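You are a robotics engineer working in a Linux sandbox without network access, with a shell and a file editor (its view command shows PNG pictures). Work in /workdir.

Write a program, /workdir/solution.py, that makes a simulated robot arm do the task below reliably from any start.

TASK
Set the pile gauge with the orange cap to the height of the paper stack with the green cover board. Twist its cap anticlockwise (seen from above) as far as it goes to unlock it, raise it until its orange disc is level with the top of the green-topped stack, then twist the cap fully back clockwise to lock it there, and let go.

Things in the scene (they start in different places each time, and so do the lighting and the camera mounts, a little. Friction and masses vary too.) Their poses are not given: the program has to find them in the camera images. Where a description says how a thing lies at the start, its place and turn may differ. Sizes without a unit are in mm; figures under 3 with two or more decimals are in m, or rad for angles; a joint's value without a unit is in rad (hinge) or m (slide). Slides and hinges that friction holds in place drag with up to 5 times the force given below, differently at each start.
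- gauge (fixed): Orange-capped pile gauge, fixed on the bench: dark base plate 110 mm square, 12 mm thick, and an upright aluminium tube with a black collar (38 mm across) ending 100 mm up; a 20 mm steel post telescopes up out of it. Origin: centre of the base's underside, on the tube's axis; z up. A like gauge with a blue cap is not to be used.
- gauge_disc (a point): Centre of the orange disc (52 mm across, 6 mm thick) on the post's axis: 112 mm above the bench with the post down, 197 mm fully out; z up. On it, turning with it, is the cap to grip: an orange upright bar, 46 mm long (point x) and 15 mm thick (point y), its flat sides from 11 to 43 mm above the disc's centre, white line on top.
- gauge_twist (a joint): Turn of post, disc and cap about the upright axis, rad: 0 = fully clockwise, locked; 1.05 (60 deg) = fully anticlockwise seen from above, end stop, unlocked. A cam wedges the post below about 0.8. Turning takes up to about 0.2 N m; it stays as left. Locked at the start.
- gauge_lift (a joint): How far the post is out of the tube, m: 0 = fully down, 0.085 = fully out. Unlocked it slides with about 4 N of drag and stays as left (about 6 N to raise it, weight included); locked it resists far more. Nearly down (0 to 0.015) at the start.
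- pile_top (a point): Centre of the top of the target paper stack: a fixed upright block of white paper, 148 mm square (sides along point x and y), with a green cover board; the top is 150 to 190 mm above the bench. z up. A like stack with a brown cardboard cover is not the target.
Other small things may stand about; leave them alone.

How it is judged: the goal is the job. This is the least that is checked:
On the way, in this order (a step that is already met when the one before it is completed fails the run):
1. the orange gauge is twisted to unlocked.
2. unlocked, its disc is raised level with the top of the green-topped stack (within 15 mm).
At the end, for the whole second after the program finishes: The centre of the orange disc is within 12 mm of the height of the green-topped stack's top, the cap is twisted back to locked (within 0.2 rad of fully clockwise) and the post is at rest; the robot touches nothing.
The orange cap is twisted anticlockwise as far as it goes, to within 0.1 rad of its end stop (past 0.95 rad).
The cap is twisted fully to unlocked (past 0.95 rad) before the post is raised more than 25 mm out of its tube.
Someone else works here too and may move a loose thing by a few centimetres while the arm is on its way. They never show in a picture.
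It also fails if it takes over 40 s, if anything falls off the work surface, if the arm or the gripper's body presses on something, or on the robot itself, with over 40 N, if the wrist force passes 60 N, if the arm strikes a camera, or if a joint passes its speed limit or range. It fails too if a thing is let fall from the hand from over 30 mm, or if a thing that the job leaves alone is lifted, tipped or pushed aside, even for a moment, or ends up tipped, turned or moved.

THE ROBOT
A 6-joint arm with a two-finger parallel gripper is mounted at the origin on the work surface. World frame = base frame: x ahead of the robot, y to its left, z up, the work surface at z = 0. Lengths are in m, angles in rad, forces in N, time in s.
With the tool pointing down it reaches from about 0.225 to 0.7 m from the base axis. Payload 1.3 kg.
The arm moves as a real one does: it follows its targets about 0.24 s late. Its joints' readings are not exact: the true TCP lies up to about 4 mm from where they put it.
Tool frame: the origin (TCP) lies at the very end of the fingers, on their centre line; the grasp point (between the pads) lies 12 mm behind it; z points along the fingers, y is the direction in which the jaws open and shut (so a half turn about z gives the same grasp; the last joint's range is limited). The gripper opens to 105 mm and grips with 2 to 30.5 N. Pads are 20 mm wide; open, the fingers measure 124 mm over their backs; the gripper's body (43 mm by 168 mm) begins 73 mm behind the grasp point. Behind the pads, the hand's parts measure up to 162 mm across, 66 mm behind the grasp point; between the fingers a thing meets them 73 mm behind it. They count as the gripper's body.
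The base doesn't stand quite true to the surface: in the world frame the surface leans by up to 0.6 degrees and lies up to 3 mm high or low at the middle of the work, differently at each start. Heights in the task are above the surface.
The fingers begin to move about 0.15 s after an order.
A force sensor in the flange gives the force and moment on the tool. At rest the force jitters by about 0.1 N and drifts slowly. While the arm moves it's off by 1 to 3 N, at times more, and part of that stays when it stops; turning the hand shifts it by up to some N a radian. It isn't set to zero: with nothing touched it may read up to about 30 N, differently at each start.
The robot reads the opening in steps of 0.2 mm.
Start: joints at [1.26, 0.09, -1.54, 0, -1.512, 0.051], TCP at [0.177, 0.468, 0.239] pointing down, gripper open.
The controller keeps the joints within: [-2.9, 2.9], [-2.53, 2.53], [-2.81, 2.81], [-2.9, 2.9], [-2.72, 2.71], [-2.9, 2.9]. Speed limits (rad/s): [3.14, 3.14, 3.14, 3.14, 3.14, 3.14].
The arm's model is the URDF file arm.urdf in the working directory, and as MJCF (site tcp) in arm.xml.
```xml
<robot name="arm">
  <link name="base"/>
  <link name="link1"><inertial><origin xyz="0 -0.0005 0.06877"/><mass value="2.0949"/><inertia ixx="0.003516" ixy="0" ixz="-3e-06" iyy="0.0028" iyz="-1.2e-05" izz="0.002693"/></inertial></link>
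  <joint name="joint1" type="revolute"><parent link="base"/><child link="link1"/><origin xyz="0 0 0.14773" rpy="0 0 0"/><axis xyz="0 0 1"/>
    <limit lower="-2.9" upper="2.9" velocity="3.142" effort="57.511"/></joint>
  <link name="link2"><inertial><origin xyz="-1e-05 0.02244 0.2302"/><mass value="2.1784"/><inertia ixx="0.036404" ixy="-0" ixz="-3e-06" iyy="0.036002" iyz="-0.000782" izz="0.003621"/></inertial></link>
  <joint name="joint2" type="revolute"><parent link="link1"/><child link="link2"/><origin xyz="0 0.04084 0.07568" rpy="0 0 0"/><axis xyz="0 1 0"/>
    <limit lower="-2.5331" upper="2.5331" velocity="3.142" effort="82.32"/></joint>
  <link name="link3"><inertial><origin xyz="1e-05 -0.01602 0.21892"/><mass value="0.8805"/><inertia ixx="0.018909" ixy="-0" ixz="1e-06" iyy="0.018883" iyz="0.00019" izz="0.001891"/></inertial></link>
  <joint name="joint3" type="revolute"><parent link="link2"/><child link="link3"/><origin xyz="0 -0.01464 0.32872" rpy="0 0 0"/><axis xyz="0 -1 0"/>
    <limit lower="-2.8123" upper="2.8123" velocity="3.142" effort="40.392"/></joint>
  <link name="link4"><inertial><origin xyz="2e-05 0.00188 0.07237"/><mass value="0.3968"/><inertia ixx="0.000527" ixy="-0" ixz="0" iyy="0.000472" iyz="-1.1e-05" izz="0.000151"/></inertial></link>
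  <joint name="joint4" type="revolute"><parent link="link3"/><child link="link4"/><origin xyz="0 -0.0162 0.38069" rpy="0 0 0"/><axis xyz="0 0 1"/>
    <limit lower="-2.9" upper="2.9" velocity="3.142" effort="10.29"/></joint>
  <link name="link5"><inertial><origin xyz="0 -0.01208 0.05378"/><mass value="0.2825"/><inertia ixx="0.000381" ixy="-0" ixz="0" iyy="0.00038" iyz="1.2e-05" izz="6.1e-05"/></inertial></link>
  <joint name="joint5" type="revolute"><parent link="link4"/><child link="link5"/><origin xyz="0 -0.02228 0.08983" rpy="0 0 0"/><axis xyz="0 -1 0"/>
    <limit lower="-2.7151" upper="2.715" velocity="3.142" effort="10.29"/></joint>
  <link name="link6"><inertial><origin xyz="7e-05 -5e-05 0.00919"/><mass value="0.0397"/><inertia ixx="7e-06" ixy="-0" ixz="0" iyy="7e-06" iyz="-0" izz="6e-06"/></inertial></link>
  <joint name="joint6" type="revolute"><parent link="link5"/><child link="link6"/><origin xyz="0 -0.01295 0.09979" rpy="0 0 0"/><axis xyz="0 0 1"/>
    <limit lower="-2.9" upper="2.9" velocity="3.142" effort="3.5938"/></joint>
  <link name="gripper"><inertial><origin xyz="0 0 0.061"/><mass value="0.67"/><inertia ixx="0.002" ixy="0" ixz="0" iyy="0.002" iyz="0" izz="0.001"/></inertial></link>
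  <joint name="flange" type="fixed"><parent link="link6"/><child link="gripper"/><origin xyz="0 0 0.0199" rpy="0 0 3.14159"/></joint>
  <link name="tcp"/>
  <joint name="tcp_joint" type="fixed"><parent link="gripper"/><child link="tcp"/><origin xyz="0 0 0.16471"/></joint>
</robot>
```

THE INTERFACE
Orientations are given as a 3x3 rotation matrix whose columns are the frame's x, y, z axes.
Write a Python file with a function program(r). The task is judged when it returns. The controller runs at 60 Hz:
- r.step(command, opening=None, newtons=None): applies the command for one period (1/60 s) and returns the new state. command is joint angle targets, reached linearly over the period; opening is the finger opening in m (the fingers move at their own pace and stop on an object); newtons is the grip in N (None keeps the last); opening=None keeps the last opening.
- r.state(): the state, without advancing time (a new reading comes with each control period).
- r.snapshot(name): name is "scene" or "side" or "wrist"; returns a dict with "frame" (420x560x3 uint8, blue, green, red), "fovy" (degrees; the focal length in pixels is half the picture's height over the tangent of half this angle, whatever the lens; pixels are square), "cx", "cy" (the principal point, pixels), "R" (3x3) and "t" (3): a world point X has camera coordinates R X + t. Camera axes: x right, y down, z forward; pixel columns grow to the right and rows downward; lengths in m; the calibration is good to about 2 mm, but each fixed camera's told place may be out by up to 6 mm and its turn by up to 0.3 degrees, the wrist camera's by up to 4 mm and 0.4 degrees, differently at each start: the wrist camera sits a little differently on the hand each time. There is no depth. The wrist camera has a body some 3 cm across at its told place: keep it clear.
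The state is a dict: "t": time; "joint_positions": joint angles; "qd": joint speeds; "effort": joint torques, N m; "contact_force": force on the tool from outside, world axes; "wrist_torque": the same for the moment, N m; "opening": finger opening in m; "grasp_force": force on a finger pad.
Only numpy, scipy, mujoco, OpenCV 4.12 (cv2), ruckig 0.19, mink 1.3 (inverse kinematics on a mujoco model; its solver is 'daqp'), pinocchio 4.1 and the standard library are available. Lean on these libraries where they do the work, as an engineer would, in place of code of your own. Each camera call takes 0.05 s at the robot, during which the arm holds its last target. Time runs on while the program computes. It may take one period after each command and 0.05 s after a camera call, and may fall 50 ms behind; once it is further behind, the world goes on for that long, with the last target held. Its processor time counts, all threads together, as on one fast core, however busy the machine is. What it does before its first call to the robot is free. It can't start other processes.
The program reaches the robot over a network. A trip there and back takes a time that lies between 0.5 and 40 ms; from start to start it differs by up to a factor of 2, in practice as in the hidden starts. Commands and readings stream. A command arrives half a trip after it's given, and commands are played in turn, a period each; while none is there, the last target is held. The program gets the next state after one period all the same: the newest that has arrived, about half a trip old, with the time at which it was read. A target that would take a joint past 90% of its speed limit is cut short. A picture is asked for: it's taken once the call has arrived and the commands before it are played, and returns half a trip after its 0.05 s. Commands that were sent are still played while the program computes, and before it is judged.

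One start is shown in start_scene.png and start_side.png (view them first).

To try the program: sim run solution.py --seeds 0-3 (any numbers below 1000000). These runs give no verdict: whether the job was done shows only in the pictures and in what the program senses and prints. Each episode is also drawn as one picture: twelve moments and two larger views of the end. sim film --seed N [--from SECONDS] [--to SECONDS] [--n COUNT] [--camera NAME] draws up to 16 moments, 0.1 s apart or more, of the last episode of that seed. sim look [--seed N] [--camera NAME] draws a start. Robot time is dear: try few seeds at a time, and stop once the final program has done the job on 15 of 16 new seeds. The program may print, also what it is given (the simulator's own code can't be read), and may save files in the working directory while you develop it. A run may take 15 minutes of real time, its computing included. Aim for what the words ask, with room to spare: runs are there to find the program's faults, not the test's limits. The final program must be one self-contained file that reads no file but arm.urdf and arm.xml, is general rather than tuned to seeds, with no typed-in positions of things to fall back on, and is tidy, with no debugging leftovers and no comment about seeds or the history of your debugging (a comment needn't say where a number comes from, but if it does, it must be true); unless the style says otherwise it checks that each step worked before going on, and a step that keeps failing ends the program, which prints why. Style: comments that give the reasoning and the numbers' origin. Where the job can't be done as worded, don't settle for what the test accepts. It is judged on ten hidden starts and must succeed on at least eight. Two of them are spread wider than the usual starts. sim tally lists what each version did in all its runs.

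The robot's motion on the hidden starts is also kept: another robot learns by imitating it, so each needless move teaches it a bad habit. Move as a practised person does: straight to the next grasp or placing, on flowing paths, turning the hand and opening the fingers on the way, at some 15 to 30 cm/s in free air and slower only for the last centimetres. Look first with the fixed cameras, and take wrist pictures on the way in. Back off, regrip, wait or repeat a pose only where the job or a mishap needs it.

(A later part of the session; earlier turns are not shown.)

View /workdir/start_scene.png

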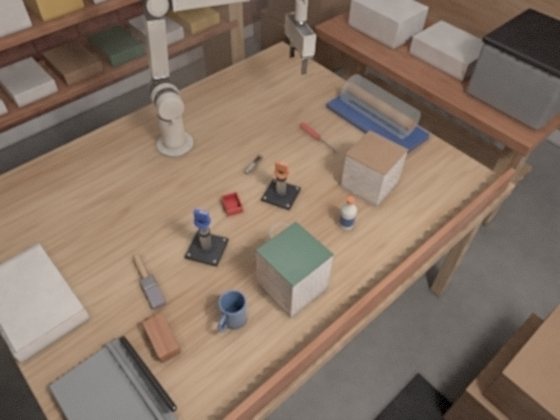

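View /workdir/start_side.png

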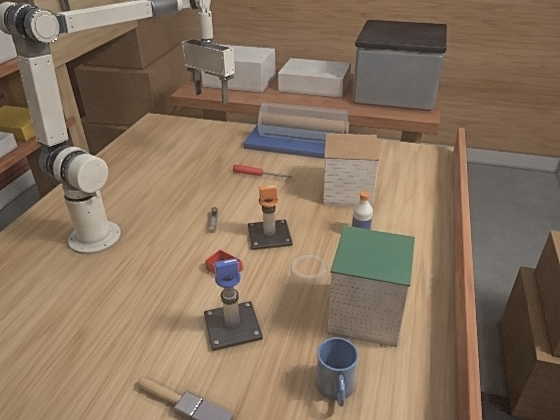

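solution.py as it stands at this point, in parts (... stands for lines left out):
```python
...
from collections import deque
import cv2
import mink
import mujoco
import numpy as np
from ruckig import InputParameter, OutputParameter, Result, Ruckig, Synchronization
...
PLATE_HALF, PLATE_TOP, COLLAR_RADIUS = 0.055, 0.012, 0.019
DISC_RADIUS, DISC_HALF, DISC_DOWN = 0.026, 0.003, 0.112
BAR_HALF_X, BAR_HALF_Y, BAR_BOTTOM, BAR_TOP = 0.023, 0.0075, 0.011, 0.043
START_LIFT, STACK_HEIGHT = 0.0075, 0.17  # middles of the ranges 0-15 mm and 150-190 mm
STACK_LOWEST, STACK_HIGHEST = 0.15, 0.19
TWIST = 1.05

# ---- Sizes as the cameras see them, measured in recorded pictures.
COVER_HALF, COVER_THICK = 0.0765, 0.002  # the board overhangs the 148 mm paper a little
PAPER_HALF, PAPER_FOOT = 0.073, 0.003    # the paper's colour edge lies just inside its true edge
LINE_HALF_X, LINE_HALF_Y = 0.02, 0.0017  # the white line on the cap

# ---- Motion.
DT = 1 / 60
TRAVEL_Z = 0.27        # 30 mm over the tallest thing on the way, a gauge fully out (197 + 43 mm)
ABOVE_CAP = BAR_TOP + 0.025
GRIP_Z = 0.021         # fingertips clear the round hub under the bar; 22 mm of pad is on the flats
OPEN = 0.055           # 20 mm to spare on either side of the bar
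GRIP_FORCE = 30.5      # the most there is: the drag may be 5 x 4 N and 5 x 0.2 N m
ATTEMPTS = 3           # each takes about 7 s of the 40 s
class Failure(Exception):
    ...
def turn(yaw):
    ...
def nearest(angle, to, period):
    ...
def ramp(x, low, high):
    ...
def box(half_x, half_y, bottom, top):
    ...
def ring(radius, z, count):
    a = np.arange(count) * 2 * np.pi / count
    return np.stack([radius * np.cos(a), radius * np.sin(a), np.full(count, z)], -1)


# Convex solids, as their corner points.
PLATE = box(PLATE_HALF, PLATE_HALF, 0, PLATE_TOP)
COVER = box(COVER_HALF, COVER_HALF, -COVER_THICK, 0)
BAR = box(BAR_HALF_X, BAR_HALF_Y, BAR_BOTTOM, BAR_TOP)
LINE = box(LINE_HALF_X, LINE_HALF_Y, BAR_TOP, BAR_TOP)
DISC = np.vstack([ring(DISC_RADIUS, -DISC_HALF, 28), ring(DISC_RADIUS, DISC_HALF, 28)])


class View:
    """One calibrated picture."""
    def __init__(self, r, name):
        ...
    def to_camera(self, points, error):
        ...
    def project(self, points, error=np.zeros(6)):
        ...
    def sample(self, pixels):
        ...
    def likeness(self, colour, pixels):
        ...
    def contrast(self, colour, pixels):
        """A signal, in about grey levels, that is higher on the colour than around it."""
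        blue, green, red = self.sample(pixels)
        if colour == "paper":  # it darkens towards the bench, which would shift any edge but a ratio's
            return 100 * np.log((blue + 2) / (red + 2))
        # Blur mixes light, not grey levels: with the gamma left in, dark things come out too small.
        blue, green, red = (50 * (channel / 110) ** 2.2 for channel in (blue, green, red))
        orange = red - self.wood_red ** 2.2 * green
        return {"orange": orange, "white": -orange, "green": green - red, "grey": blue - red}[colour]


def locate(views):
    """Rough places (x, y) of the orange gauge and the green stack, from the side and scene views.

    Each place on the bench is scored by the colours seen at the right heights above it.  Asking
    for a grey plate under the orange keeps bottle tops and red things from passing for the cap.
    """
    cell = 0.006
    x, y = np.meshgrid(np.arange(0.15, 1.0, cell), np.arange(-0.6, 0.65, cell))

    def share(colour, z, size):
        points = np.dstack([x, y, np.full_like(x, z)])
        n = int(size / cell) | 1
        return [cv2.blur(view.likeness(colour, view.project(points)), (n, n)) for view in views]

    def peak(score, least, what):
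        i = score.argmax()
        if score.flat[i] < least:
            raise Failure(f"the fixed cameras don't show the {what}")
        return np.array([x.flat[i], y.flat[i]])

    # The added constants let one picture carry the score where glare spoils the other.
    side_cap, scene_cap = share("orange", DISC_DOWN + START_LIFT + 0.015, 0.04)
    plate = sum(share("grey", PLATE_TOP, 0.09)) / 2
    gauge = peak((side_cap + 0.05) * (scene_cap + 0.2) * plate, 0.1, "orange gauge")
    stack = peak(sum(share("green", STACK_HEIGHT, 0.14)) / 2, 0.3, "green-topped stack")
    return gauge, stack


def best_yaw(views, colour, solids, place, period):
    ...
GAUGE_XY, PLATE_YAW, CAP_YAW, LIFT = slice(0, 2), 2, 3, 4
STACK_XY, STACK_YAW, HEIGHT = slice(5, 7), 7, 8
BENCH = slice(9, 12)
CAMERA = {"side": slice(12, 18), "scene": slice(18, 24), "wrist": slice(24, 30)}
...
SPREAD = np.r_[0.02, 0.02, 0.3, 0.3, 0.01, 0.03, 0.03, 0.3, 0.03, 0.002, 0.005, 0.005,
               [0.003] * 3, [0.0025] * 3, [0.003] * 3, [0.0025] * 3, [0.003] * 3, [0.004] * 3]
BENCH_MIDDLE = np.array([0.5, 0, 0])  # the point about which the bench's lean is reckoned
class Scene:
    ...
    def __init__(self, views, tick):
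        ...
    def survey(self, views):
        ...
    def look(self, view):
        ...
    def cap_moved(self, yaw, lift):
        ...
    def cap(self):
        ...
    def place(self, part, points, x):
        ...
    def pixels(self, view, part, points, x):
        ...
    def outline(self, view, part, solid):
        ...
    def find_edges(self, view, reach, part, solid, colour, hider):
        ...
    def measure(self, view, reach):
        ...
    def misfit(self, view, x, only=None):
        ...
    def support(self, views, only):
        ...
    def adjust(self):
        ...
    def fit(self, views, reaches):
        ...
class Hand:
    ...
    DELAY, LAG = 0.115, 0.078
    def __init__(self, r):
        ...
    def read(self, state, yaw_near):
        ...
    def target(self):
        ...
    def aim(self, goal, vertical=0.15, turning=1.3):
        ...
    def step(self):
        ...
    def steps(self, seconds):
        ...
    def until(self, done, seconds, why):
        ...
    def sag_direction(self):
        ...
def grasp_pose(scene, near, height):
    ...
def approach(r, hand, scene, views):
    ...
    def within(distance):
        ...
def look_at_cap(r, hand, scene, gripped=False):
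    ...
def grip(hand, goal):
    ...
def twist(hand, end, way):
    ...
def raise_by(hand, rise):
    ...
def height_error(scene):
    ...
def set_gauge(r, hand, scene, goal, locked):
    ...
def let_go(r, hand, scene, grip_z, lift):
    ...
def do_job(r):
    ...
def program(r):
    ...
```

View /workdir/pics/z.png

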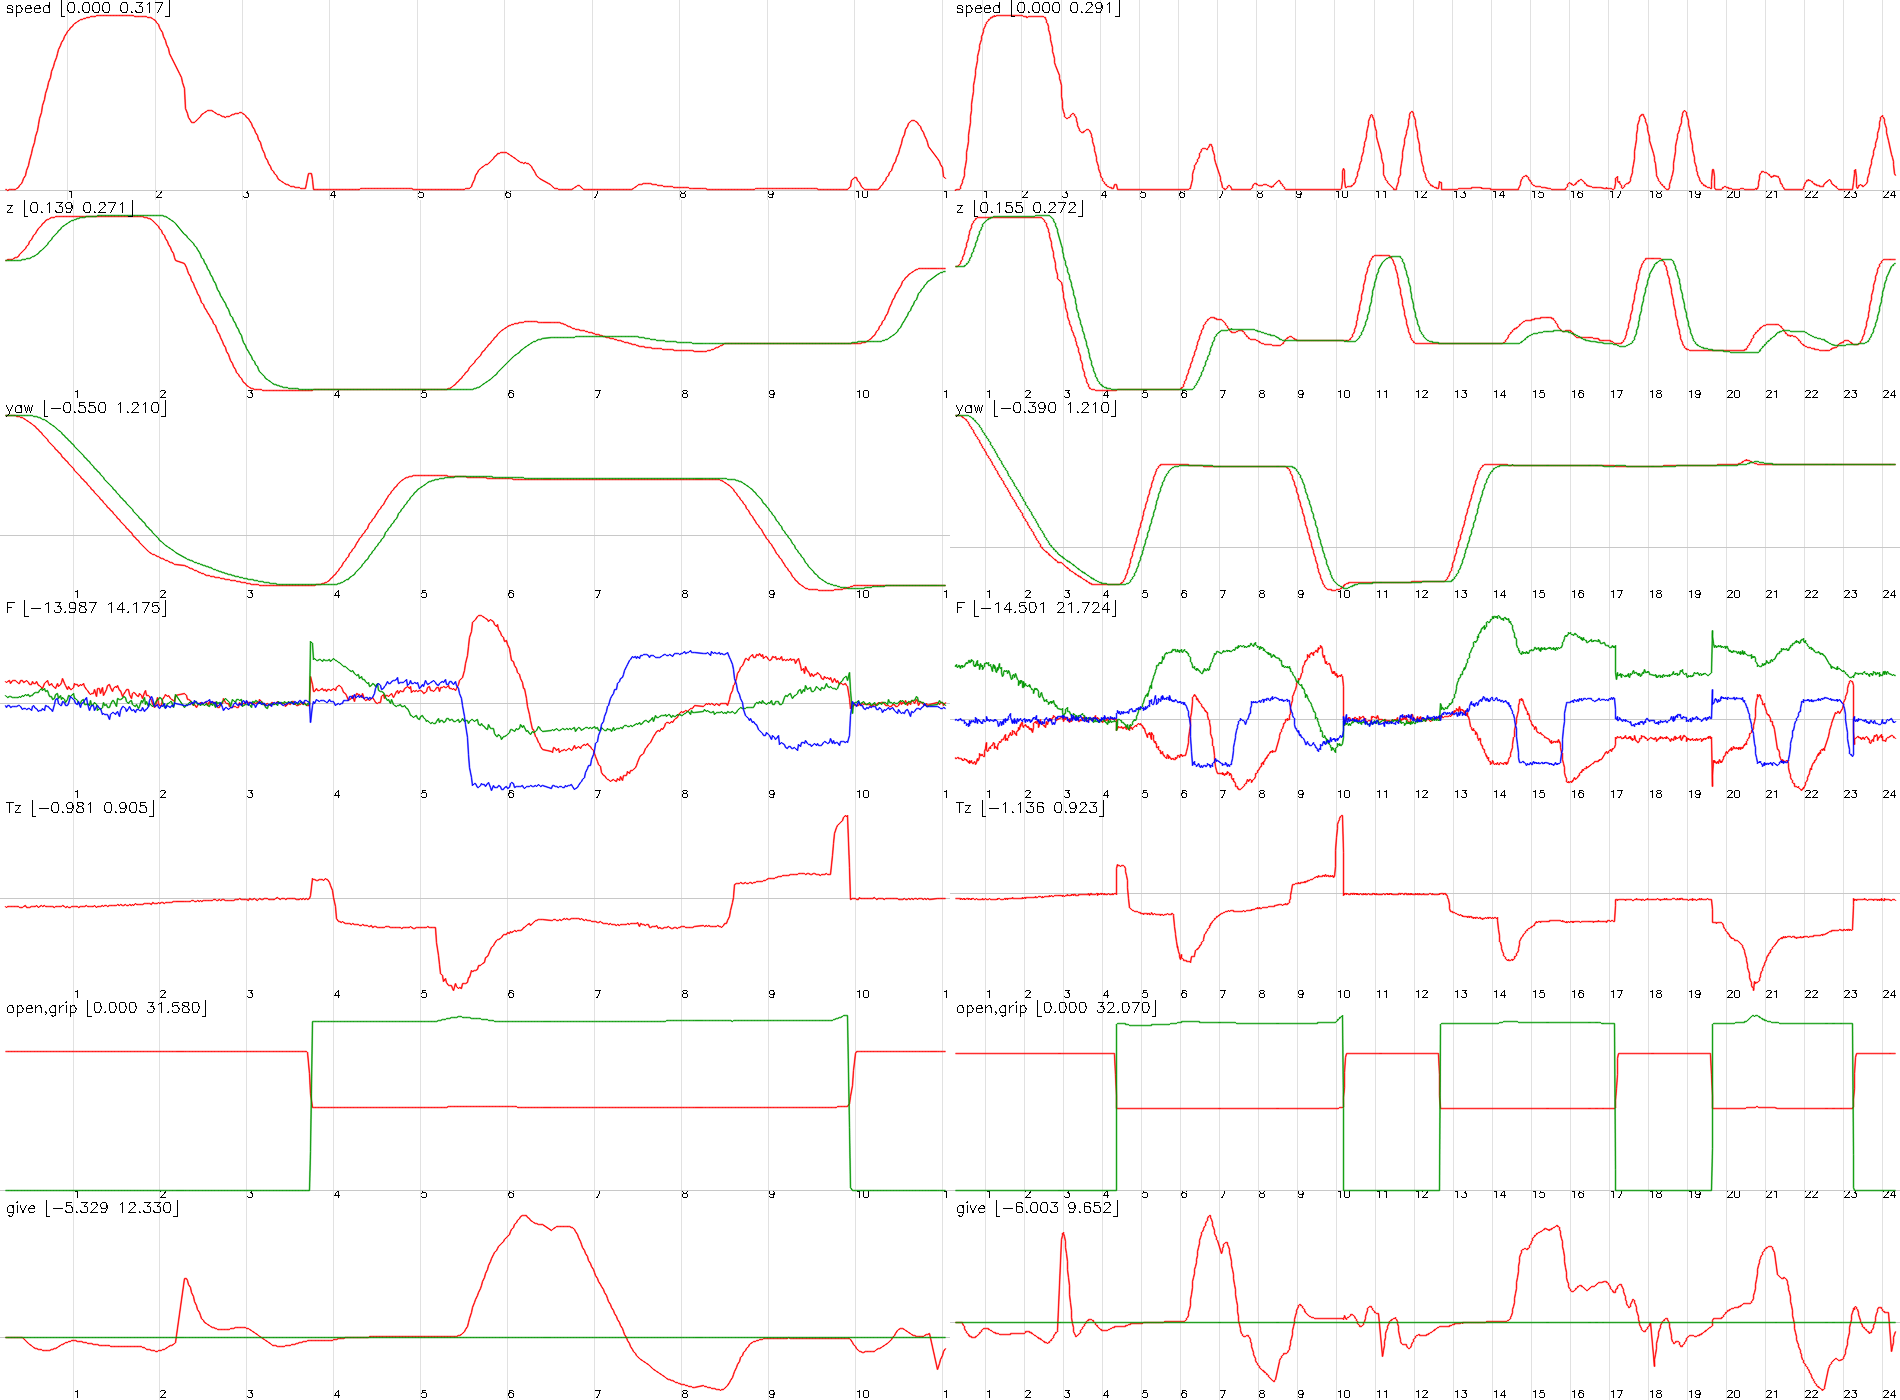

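```bash
cd /workdir; cat > t5.py <<'E'
import pickle,glob,sys
from solution import *
np.set_printoptions(precision=1,suppress=True,linewidth=200)
class R:
    def __init__(s,d): s.d=d
    def snapshot(s,n): return s.d
def draw(S,v,k=3):
    im=cv2.resize(v.image.astype('u1'),None,fx=k,fy=k,interpolation=cv2.INTER_CUBIC)
    for part,sol in (('plate',PLATE),('cap',BAR),('cap',DISC),('cap',LINE)):
        cv2.polylines(im,[cv2.convexHull(((S.pixels(v,part,sol,S.x)+.5)*k).astype('i4'))],True,(0,255,255),1)
    for part,pts,seen,n,_ in S.edges.get(v,[]):
        for b in seen: cv2.circle(im,tuple(((b+.5)*k).astype(int)),2,(255,0,255),-1)
    c=((S.pixels(v,'cap',np.zeros(3),S.x)+(0,-20))*k).astype(int);im=cv2.copyMakeBorder(im,400,400,400,400,0)
    return im[c[1]+50:c[1]+750,c[0]+80:c[0]+720]
if __name__=='__main__':
  ims=[]
  for f in sorted(glob.glob('data/e_*'))[2:5]:
    shots,L=pickle.load(open(f,'rb'));V=[View(R(d),n) for n,d,s in shots]
    S=Scene(V[:2],lambda:0);S.survey(V[:2]);S.look(V[2]);ims.append(draw(S,V[2]))
    print(S.x[:5]*1e3,S.x[24:]*1e3)
    S.cap_moved(S.x[3]+1.05,S.x[8]-.112);V[3].usable[1]=280;S.fit([V[3]],(14,7,3));ims.append(draw(S,V[3]))
  cv2.imwrite('pics/z.png',np.vstack([np.hstack(ims[::2]),np.hstack(ims[1::2])]))
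E
python t5.py
```

View /workdir/pics/z.png

```text
[ 437.2 -155.3  544.2  569.2    2.8] [ 0.9  2.9 -2.7 11.8 -7.  -3.3]
[ 475.8   60.7 1076.5 2641.1    5.6] [ 3.3  1.1  0.5  5.8 -8.9 -2.9]
[ 489.1 -103.5 1261.1 2803.     3.3] [  0.9   3.4 -13.2   4.1  -3.9  -0.2]
```

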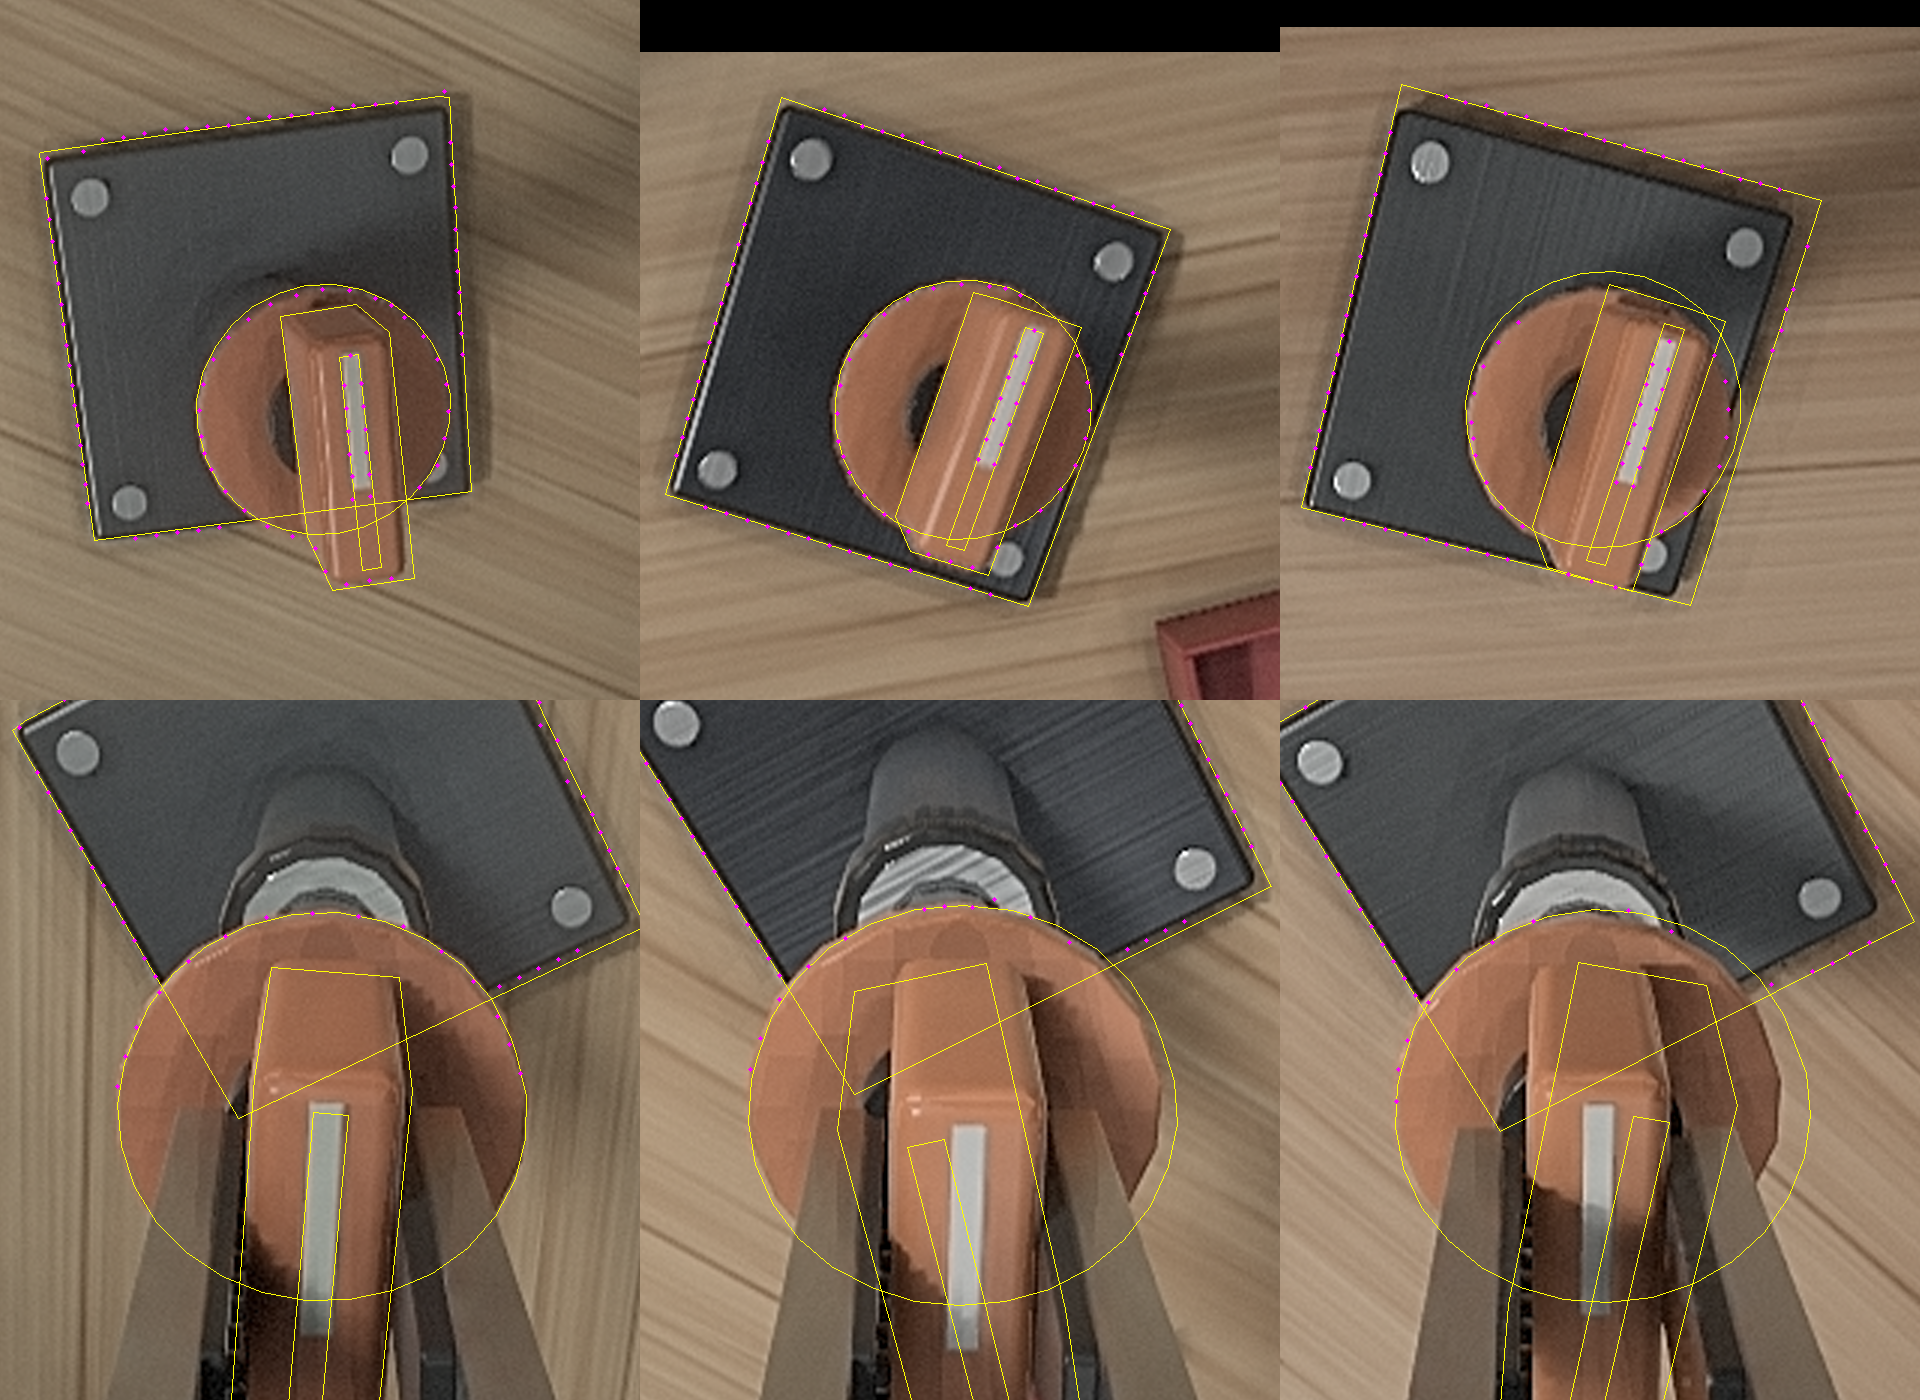

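```bash
cd /workdir; python - <<'E'
s=open('solution.py').read()
a=s.index('        if colour == "paper":  # it');b=s.index('def locate')
s=s[:a]+'''        if self.name == "wrist" or colour in RATIO:
            # Ratios ignore the shadows beside the plate and the paper's darkening towards the bench.
            blue, green, red = (100 * np.log(channel + 6) for channel in (blue, green, red))
            orange = red - green
        else:
            # From afar the edges are blurred, which mixes light and would shift a ratio's edge.
            blue, green, red = (50 * (channel / 110) ** 2.2 for channel in (blue, green, red))
            orange = red - self.wood_red ** 2.2 * green
        return {"orange": orange, "white": -orange, "green": green - red, "grey": blue - red, "paper": blue - red}[colour]


RATIO=["paper"]
'''+s[b:]
s=s.replace('''BAR = box(BAR_HALF_X, BAR_HALF_Y, BAR_BOTTOM, BAR_TOP)''','''BAR = np.vstack([box(BAR_HALF_X - dx, BAR_HALF_Y - dy, BAR_BOTTOM, BAR_TOP - dz)
                 for dx, dy, dz in BAR_CHAMFER * (1 - np.eye(3))])''')
s=s.replace('''LINE_HALF_X, LINE_HALF_Y =''','''BAR_CHAMFER = 0.0012                     # stands in for the bar's rounded edges
LINE_HALF_X, LINE_HALF_Y =''')
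open('solution.py','w').write(s)
E
cat > t6.py <<'E'
from t5 import *
import solution,copy
F=sorted(glob.glob('data/e_*'))
for ratio in (['paper'],['paper','grey'],['paper','grey','orange']):
 solution.RATIO[:]=ratio;print(ratio)
 for fi,f in enumerate(F):
    shots,L=pickle.load(open(f,'rb'));V=[View(R(d),n) for n,d,s in shots]
    S0=Scene(V[:2],lambda:0);S0.survey(V[:2]);print(' fixed L %.1f H %.1f yaw %.3f %.3f'%(S0.x[4]*1e3,S0.x[8]*1e3,S0.x[3],S0.x[2]),S0.cap()[0]*1e3)
    for v in (V[2:9] if fi<2 and len(ratio)==1 else V[2:3]):
        S=copy.copy(S0);S.edges=dict(S0.edges);ok=S.look(v);x=S.x
        print('    ',ok,'sup %.2f %.2f L %.1f H %.1f  cap-plate %.3f'%(S.support([v],'cap'),S.support([v],'plate'),x[4]*1e3,x[8]*1e3,nearest(x[3]-x[2],0,np.pi/2)),S.cap()[0]*1e3,round(S.cap()[1],3),x[24:]*1e3)
E
python t6.py; python t5.py
```

View /workdir/pics/z.png

```text
['paper']
 fixed L 12.0 H 155.8 yaw 3.051 1.307 [ 485.8 -101.7  123.6]
     True sup 0.57 1.00 L 17.0 H 157.1  cap-plate -0.023 [ 487.  -105.2  118.6] 2.808 [ 2.1 -2.5  5.5  2.4 -5.8 -1. ]
     True sup 0.73 1.00 L 20.8 H 157.8  cap-plate -0.026 [ 486.8 -102.8  124.1] 2.804 [ 0.3 -2.   3.9  1.1 -3.6 -0.3]
     True sup 0.76 1.00 L 19.9 H 157.8  cap-plate -0.008 [ 486.2 -102.9  124.5] 2.822 [ 0.6 -1.6  3.1  0.1 -5.3 -0.8]
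     True sup 0.76 1.00 L 17.2 H 157.2  cap-plate 0.001 [ 484.9 -102.7  122.7] 2.831 [ 1.1 -0.9  3.   0.9 -7.5 -1.5]
     True sup 0.76 1.00 L 17.1 H 157.2  cap-plate 0.002 [ 484.7 -102.5  122.7] 2.832 [ 1.1 -0.8  2.9  0.5 -7.7 -1.6]
     True sup 0.76 1.00 L 16.6 H 157.1  cap-plate 0.001 [ 484.5 -102.5  122.3] 2.83 [ 1.2 -0.7  2.9  1.  -8.  -1.6]
     True sup 0.83 1.00 L 16.4 H 157.2  cap-plate -0.004 [ 484.7 -103.1  124.3] 2.826 [ 1.1 -0.5  1.5 -1.7 -8.  -1.6]
 fixed L 2.0 H 171.0 yaw 0.395 0.536 [ 439.2 -156.   115.2]
     True sup 0.65 0.87 L 9.8 H 170.9  cap-plate -0.020 [ 437.2 -159.4  107.9] 0.517 [ 3.   0.   8.6  4.9 -3.2 -1.3]
     True sup 0.65 0.98 L 10.3 H 172.2  cap-plate -0.008 [ 436.4 -156.1  112.4] 0.531 [ 0.8 -0.5  6.1  1.  -0.6 -0.5]
     True sup 0.71 0.88 L 11.5 H 172.6  cap-plate -0.008 [ 436.  -155.1  115. ] 0.528 [ 0.  -0.4  4.9  0.3  1.1  0.1]
     True sup 0.76 0.90 L 11.0 H 172.7  cap-plate -0.002 [ 435.5 -155.1  115.7] 0.537 [-0.1 -0.1  4.3  0.1  1.  -0. ]
     True sup 0.79 0.86 L 10.6 H 172.6  cap-plate 0.004 [ 435.3 -154.9  115.6] 0.544 [-0.1  0.   4.1  0.2  1.1 -0. ]
     True sup 0.76 0.91 L 10.7 H 172.8  cap-plate 0.003 [ 435.4 -154.9  115.8] 0.542 [-0.2 -0.   4.1 -0.3  1.2  0.1]
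     True sup 0.87 0.84 L 10.7 H 173.3  cap-plate 0.001 [ 435.6 -154.7  117.6] 0.54 [-0.5 -0.1  3.2 -3.1  1.6  0.3]
 fixed L 2.0 H 171.0 yaw 0.395 0.536 [ 439.2 -156.   115.2]
     True sup 0.75 0.94 L 11.7 H 173.2  cap-plate -0.011 [ 437.4 -154.7  114. ] 0.527 [ 0.1 -1.6  5.8 -0.9  1.  -0. ]
 fixed L 9.1 H 159.1 yaw 2.723 1.083 [476.   64.2 120.8]
     True sup 0.49 1.00 L 14.6 H 159.5  cap-plate -0.184 [475.6  59.9 113.4] 2.46 [ 2.6 -2.7  8.5  2.2  0.6  1. ]
 fixed L 12.0 H 155.8 yaw 3.051 1.307 [ 485.8 -101.7  123.6]
     True sup 0.72 1.00 L 22.4 H 157.7  cap-plate -0.024 [ 487.  -103.3  126.1] 2.807 [ 0.4 -1.9  3.6  2.1 -1.5  0.4]
['paper', 'grey']
 fixed L -1.3 H 156.5 yaw 3.081 1.255 [474.7 -86.3 108.7]
[ 436.7 -154.3  537.7  526.8   11.7] [ 0.1 -1.6  5.8 -0.9  1.  -0. ]
[ 475.3   63.2 1074.3 2461.1   14.6] [ 2.6 -2.7  8.5  2.2  0.6  1. ]
[ 485.5 -102.4 1260.3 2807.6   22.4] [ 0.4 -1.9  3.6  2.1 -1.5  0.4]
Traceback (most recent call last):
  File "/workdir/t6.py", line 11, in <module>
    print('    ',ok,'sup %.2f %.2f L %.1f H %.1f  cap-plate %.3f'%(S.support([v],'cap'),S.support([v],'plate'),x[4]*1e3,x[8]*1e3,nearest(x[3]-x[2],0,np.pi/2)),S.cap()[0]*1e3,round(S.cap()[1],3),x[24:]*1e3)
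                                                                   ~~~~~~~~~^^^^^^^^^^^
  File "/workdir/solution.py", line 331, in support
    close = sum((np.abs(self.misfit(view, self.x, only)) < 3).sum() for view in views)
  File "/workdir/solution.py", line 331, in <genexpr>
    close = sum((np.abs(self.misfit(view, self.x, only)) < 3).sum() for view in views)
                        ~~~~~~~~~~~^^^^^^^^^^^^^^^^^^^^
  File "/workdir/solution.py", line 327, in misfit
    for part, points, seen, normal, _ in self.edges[view] if only in (None, part)])
                                         ~~~~~~~~~~^^^^^^
KeyError: <solution.View object at 0x7f5ee3600f50>
```

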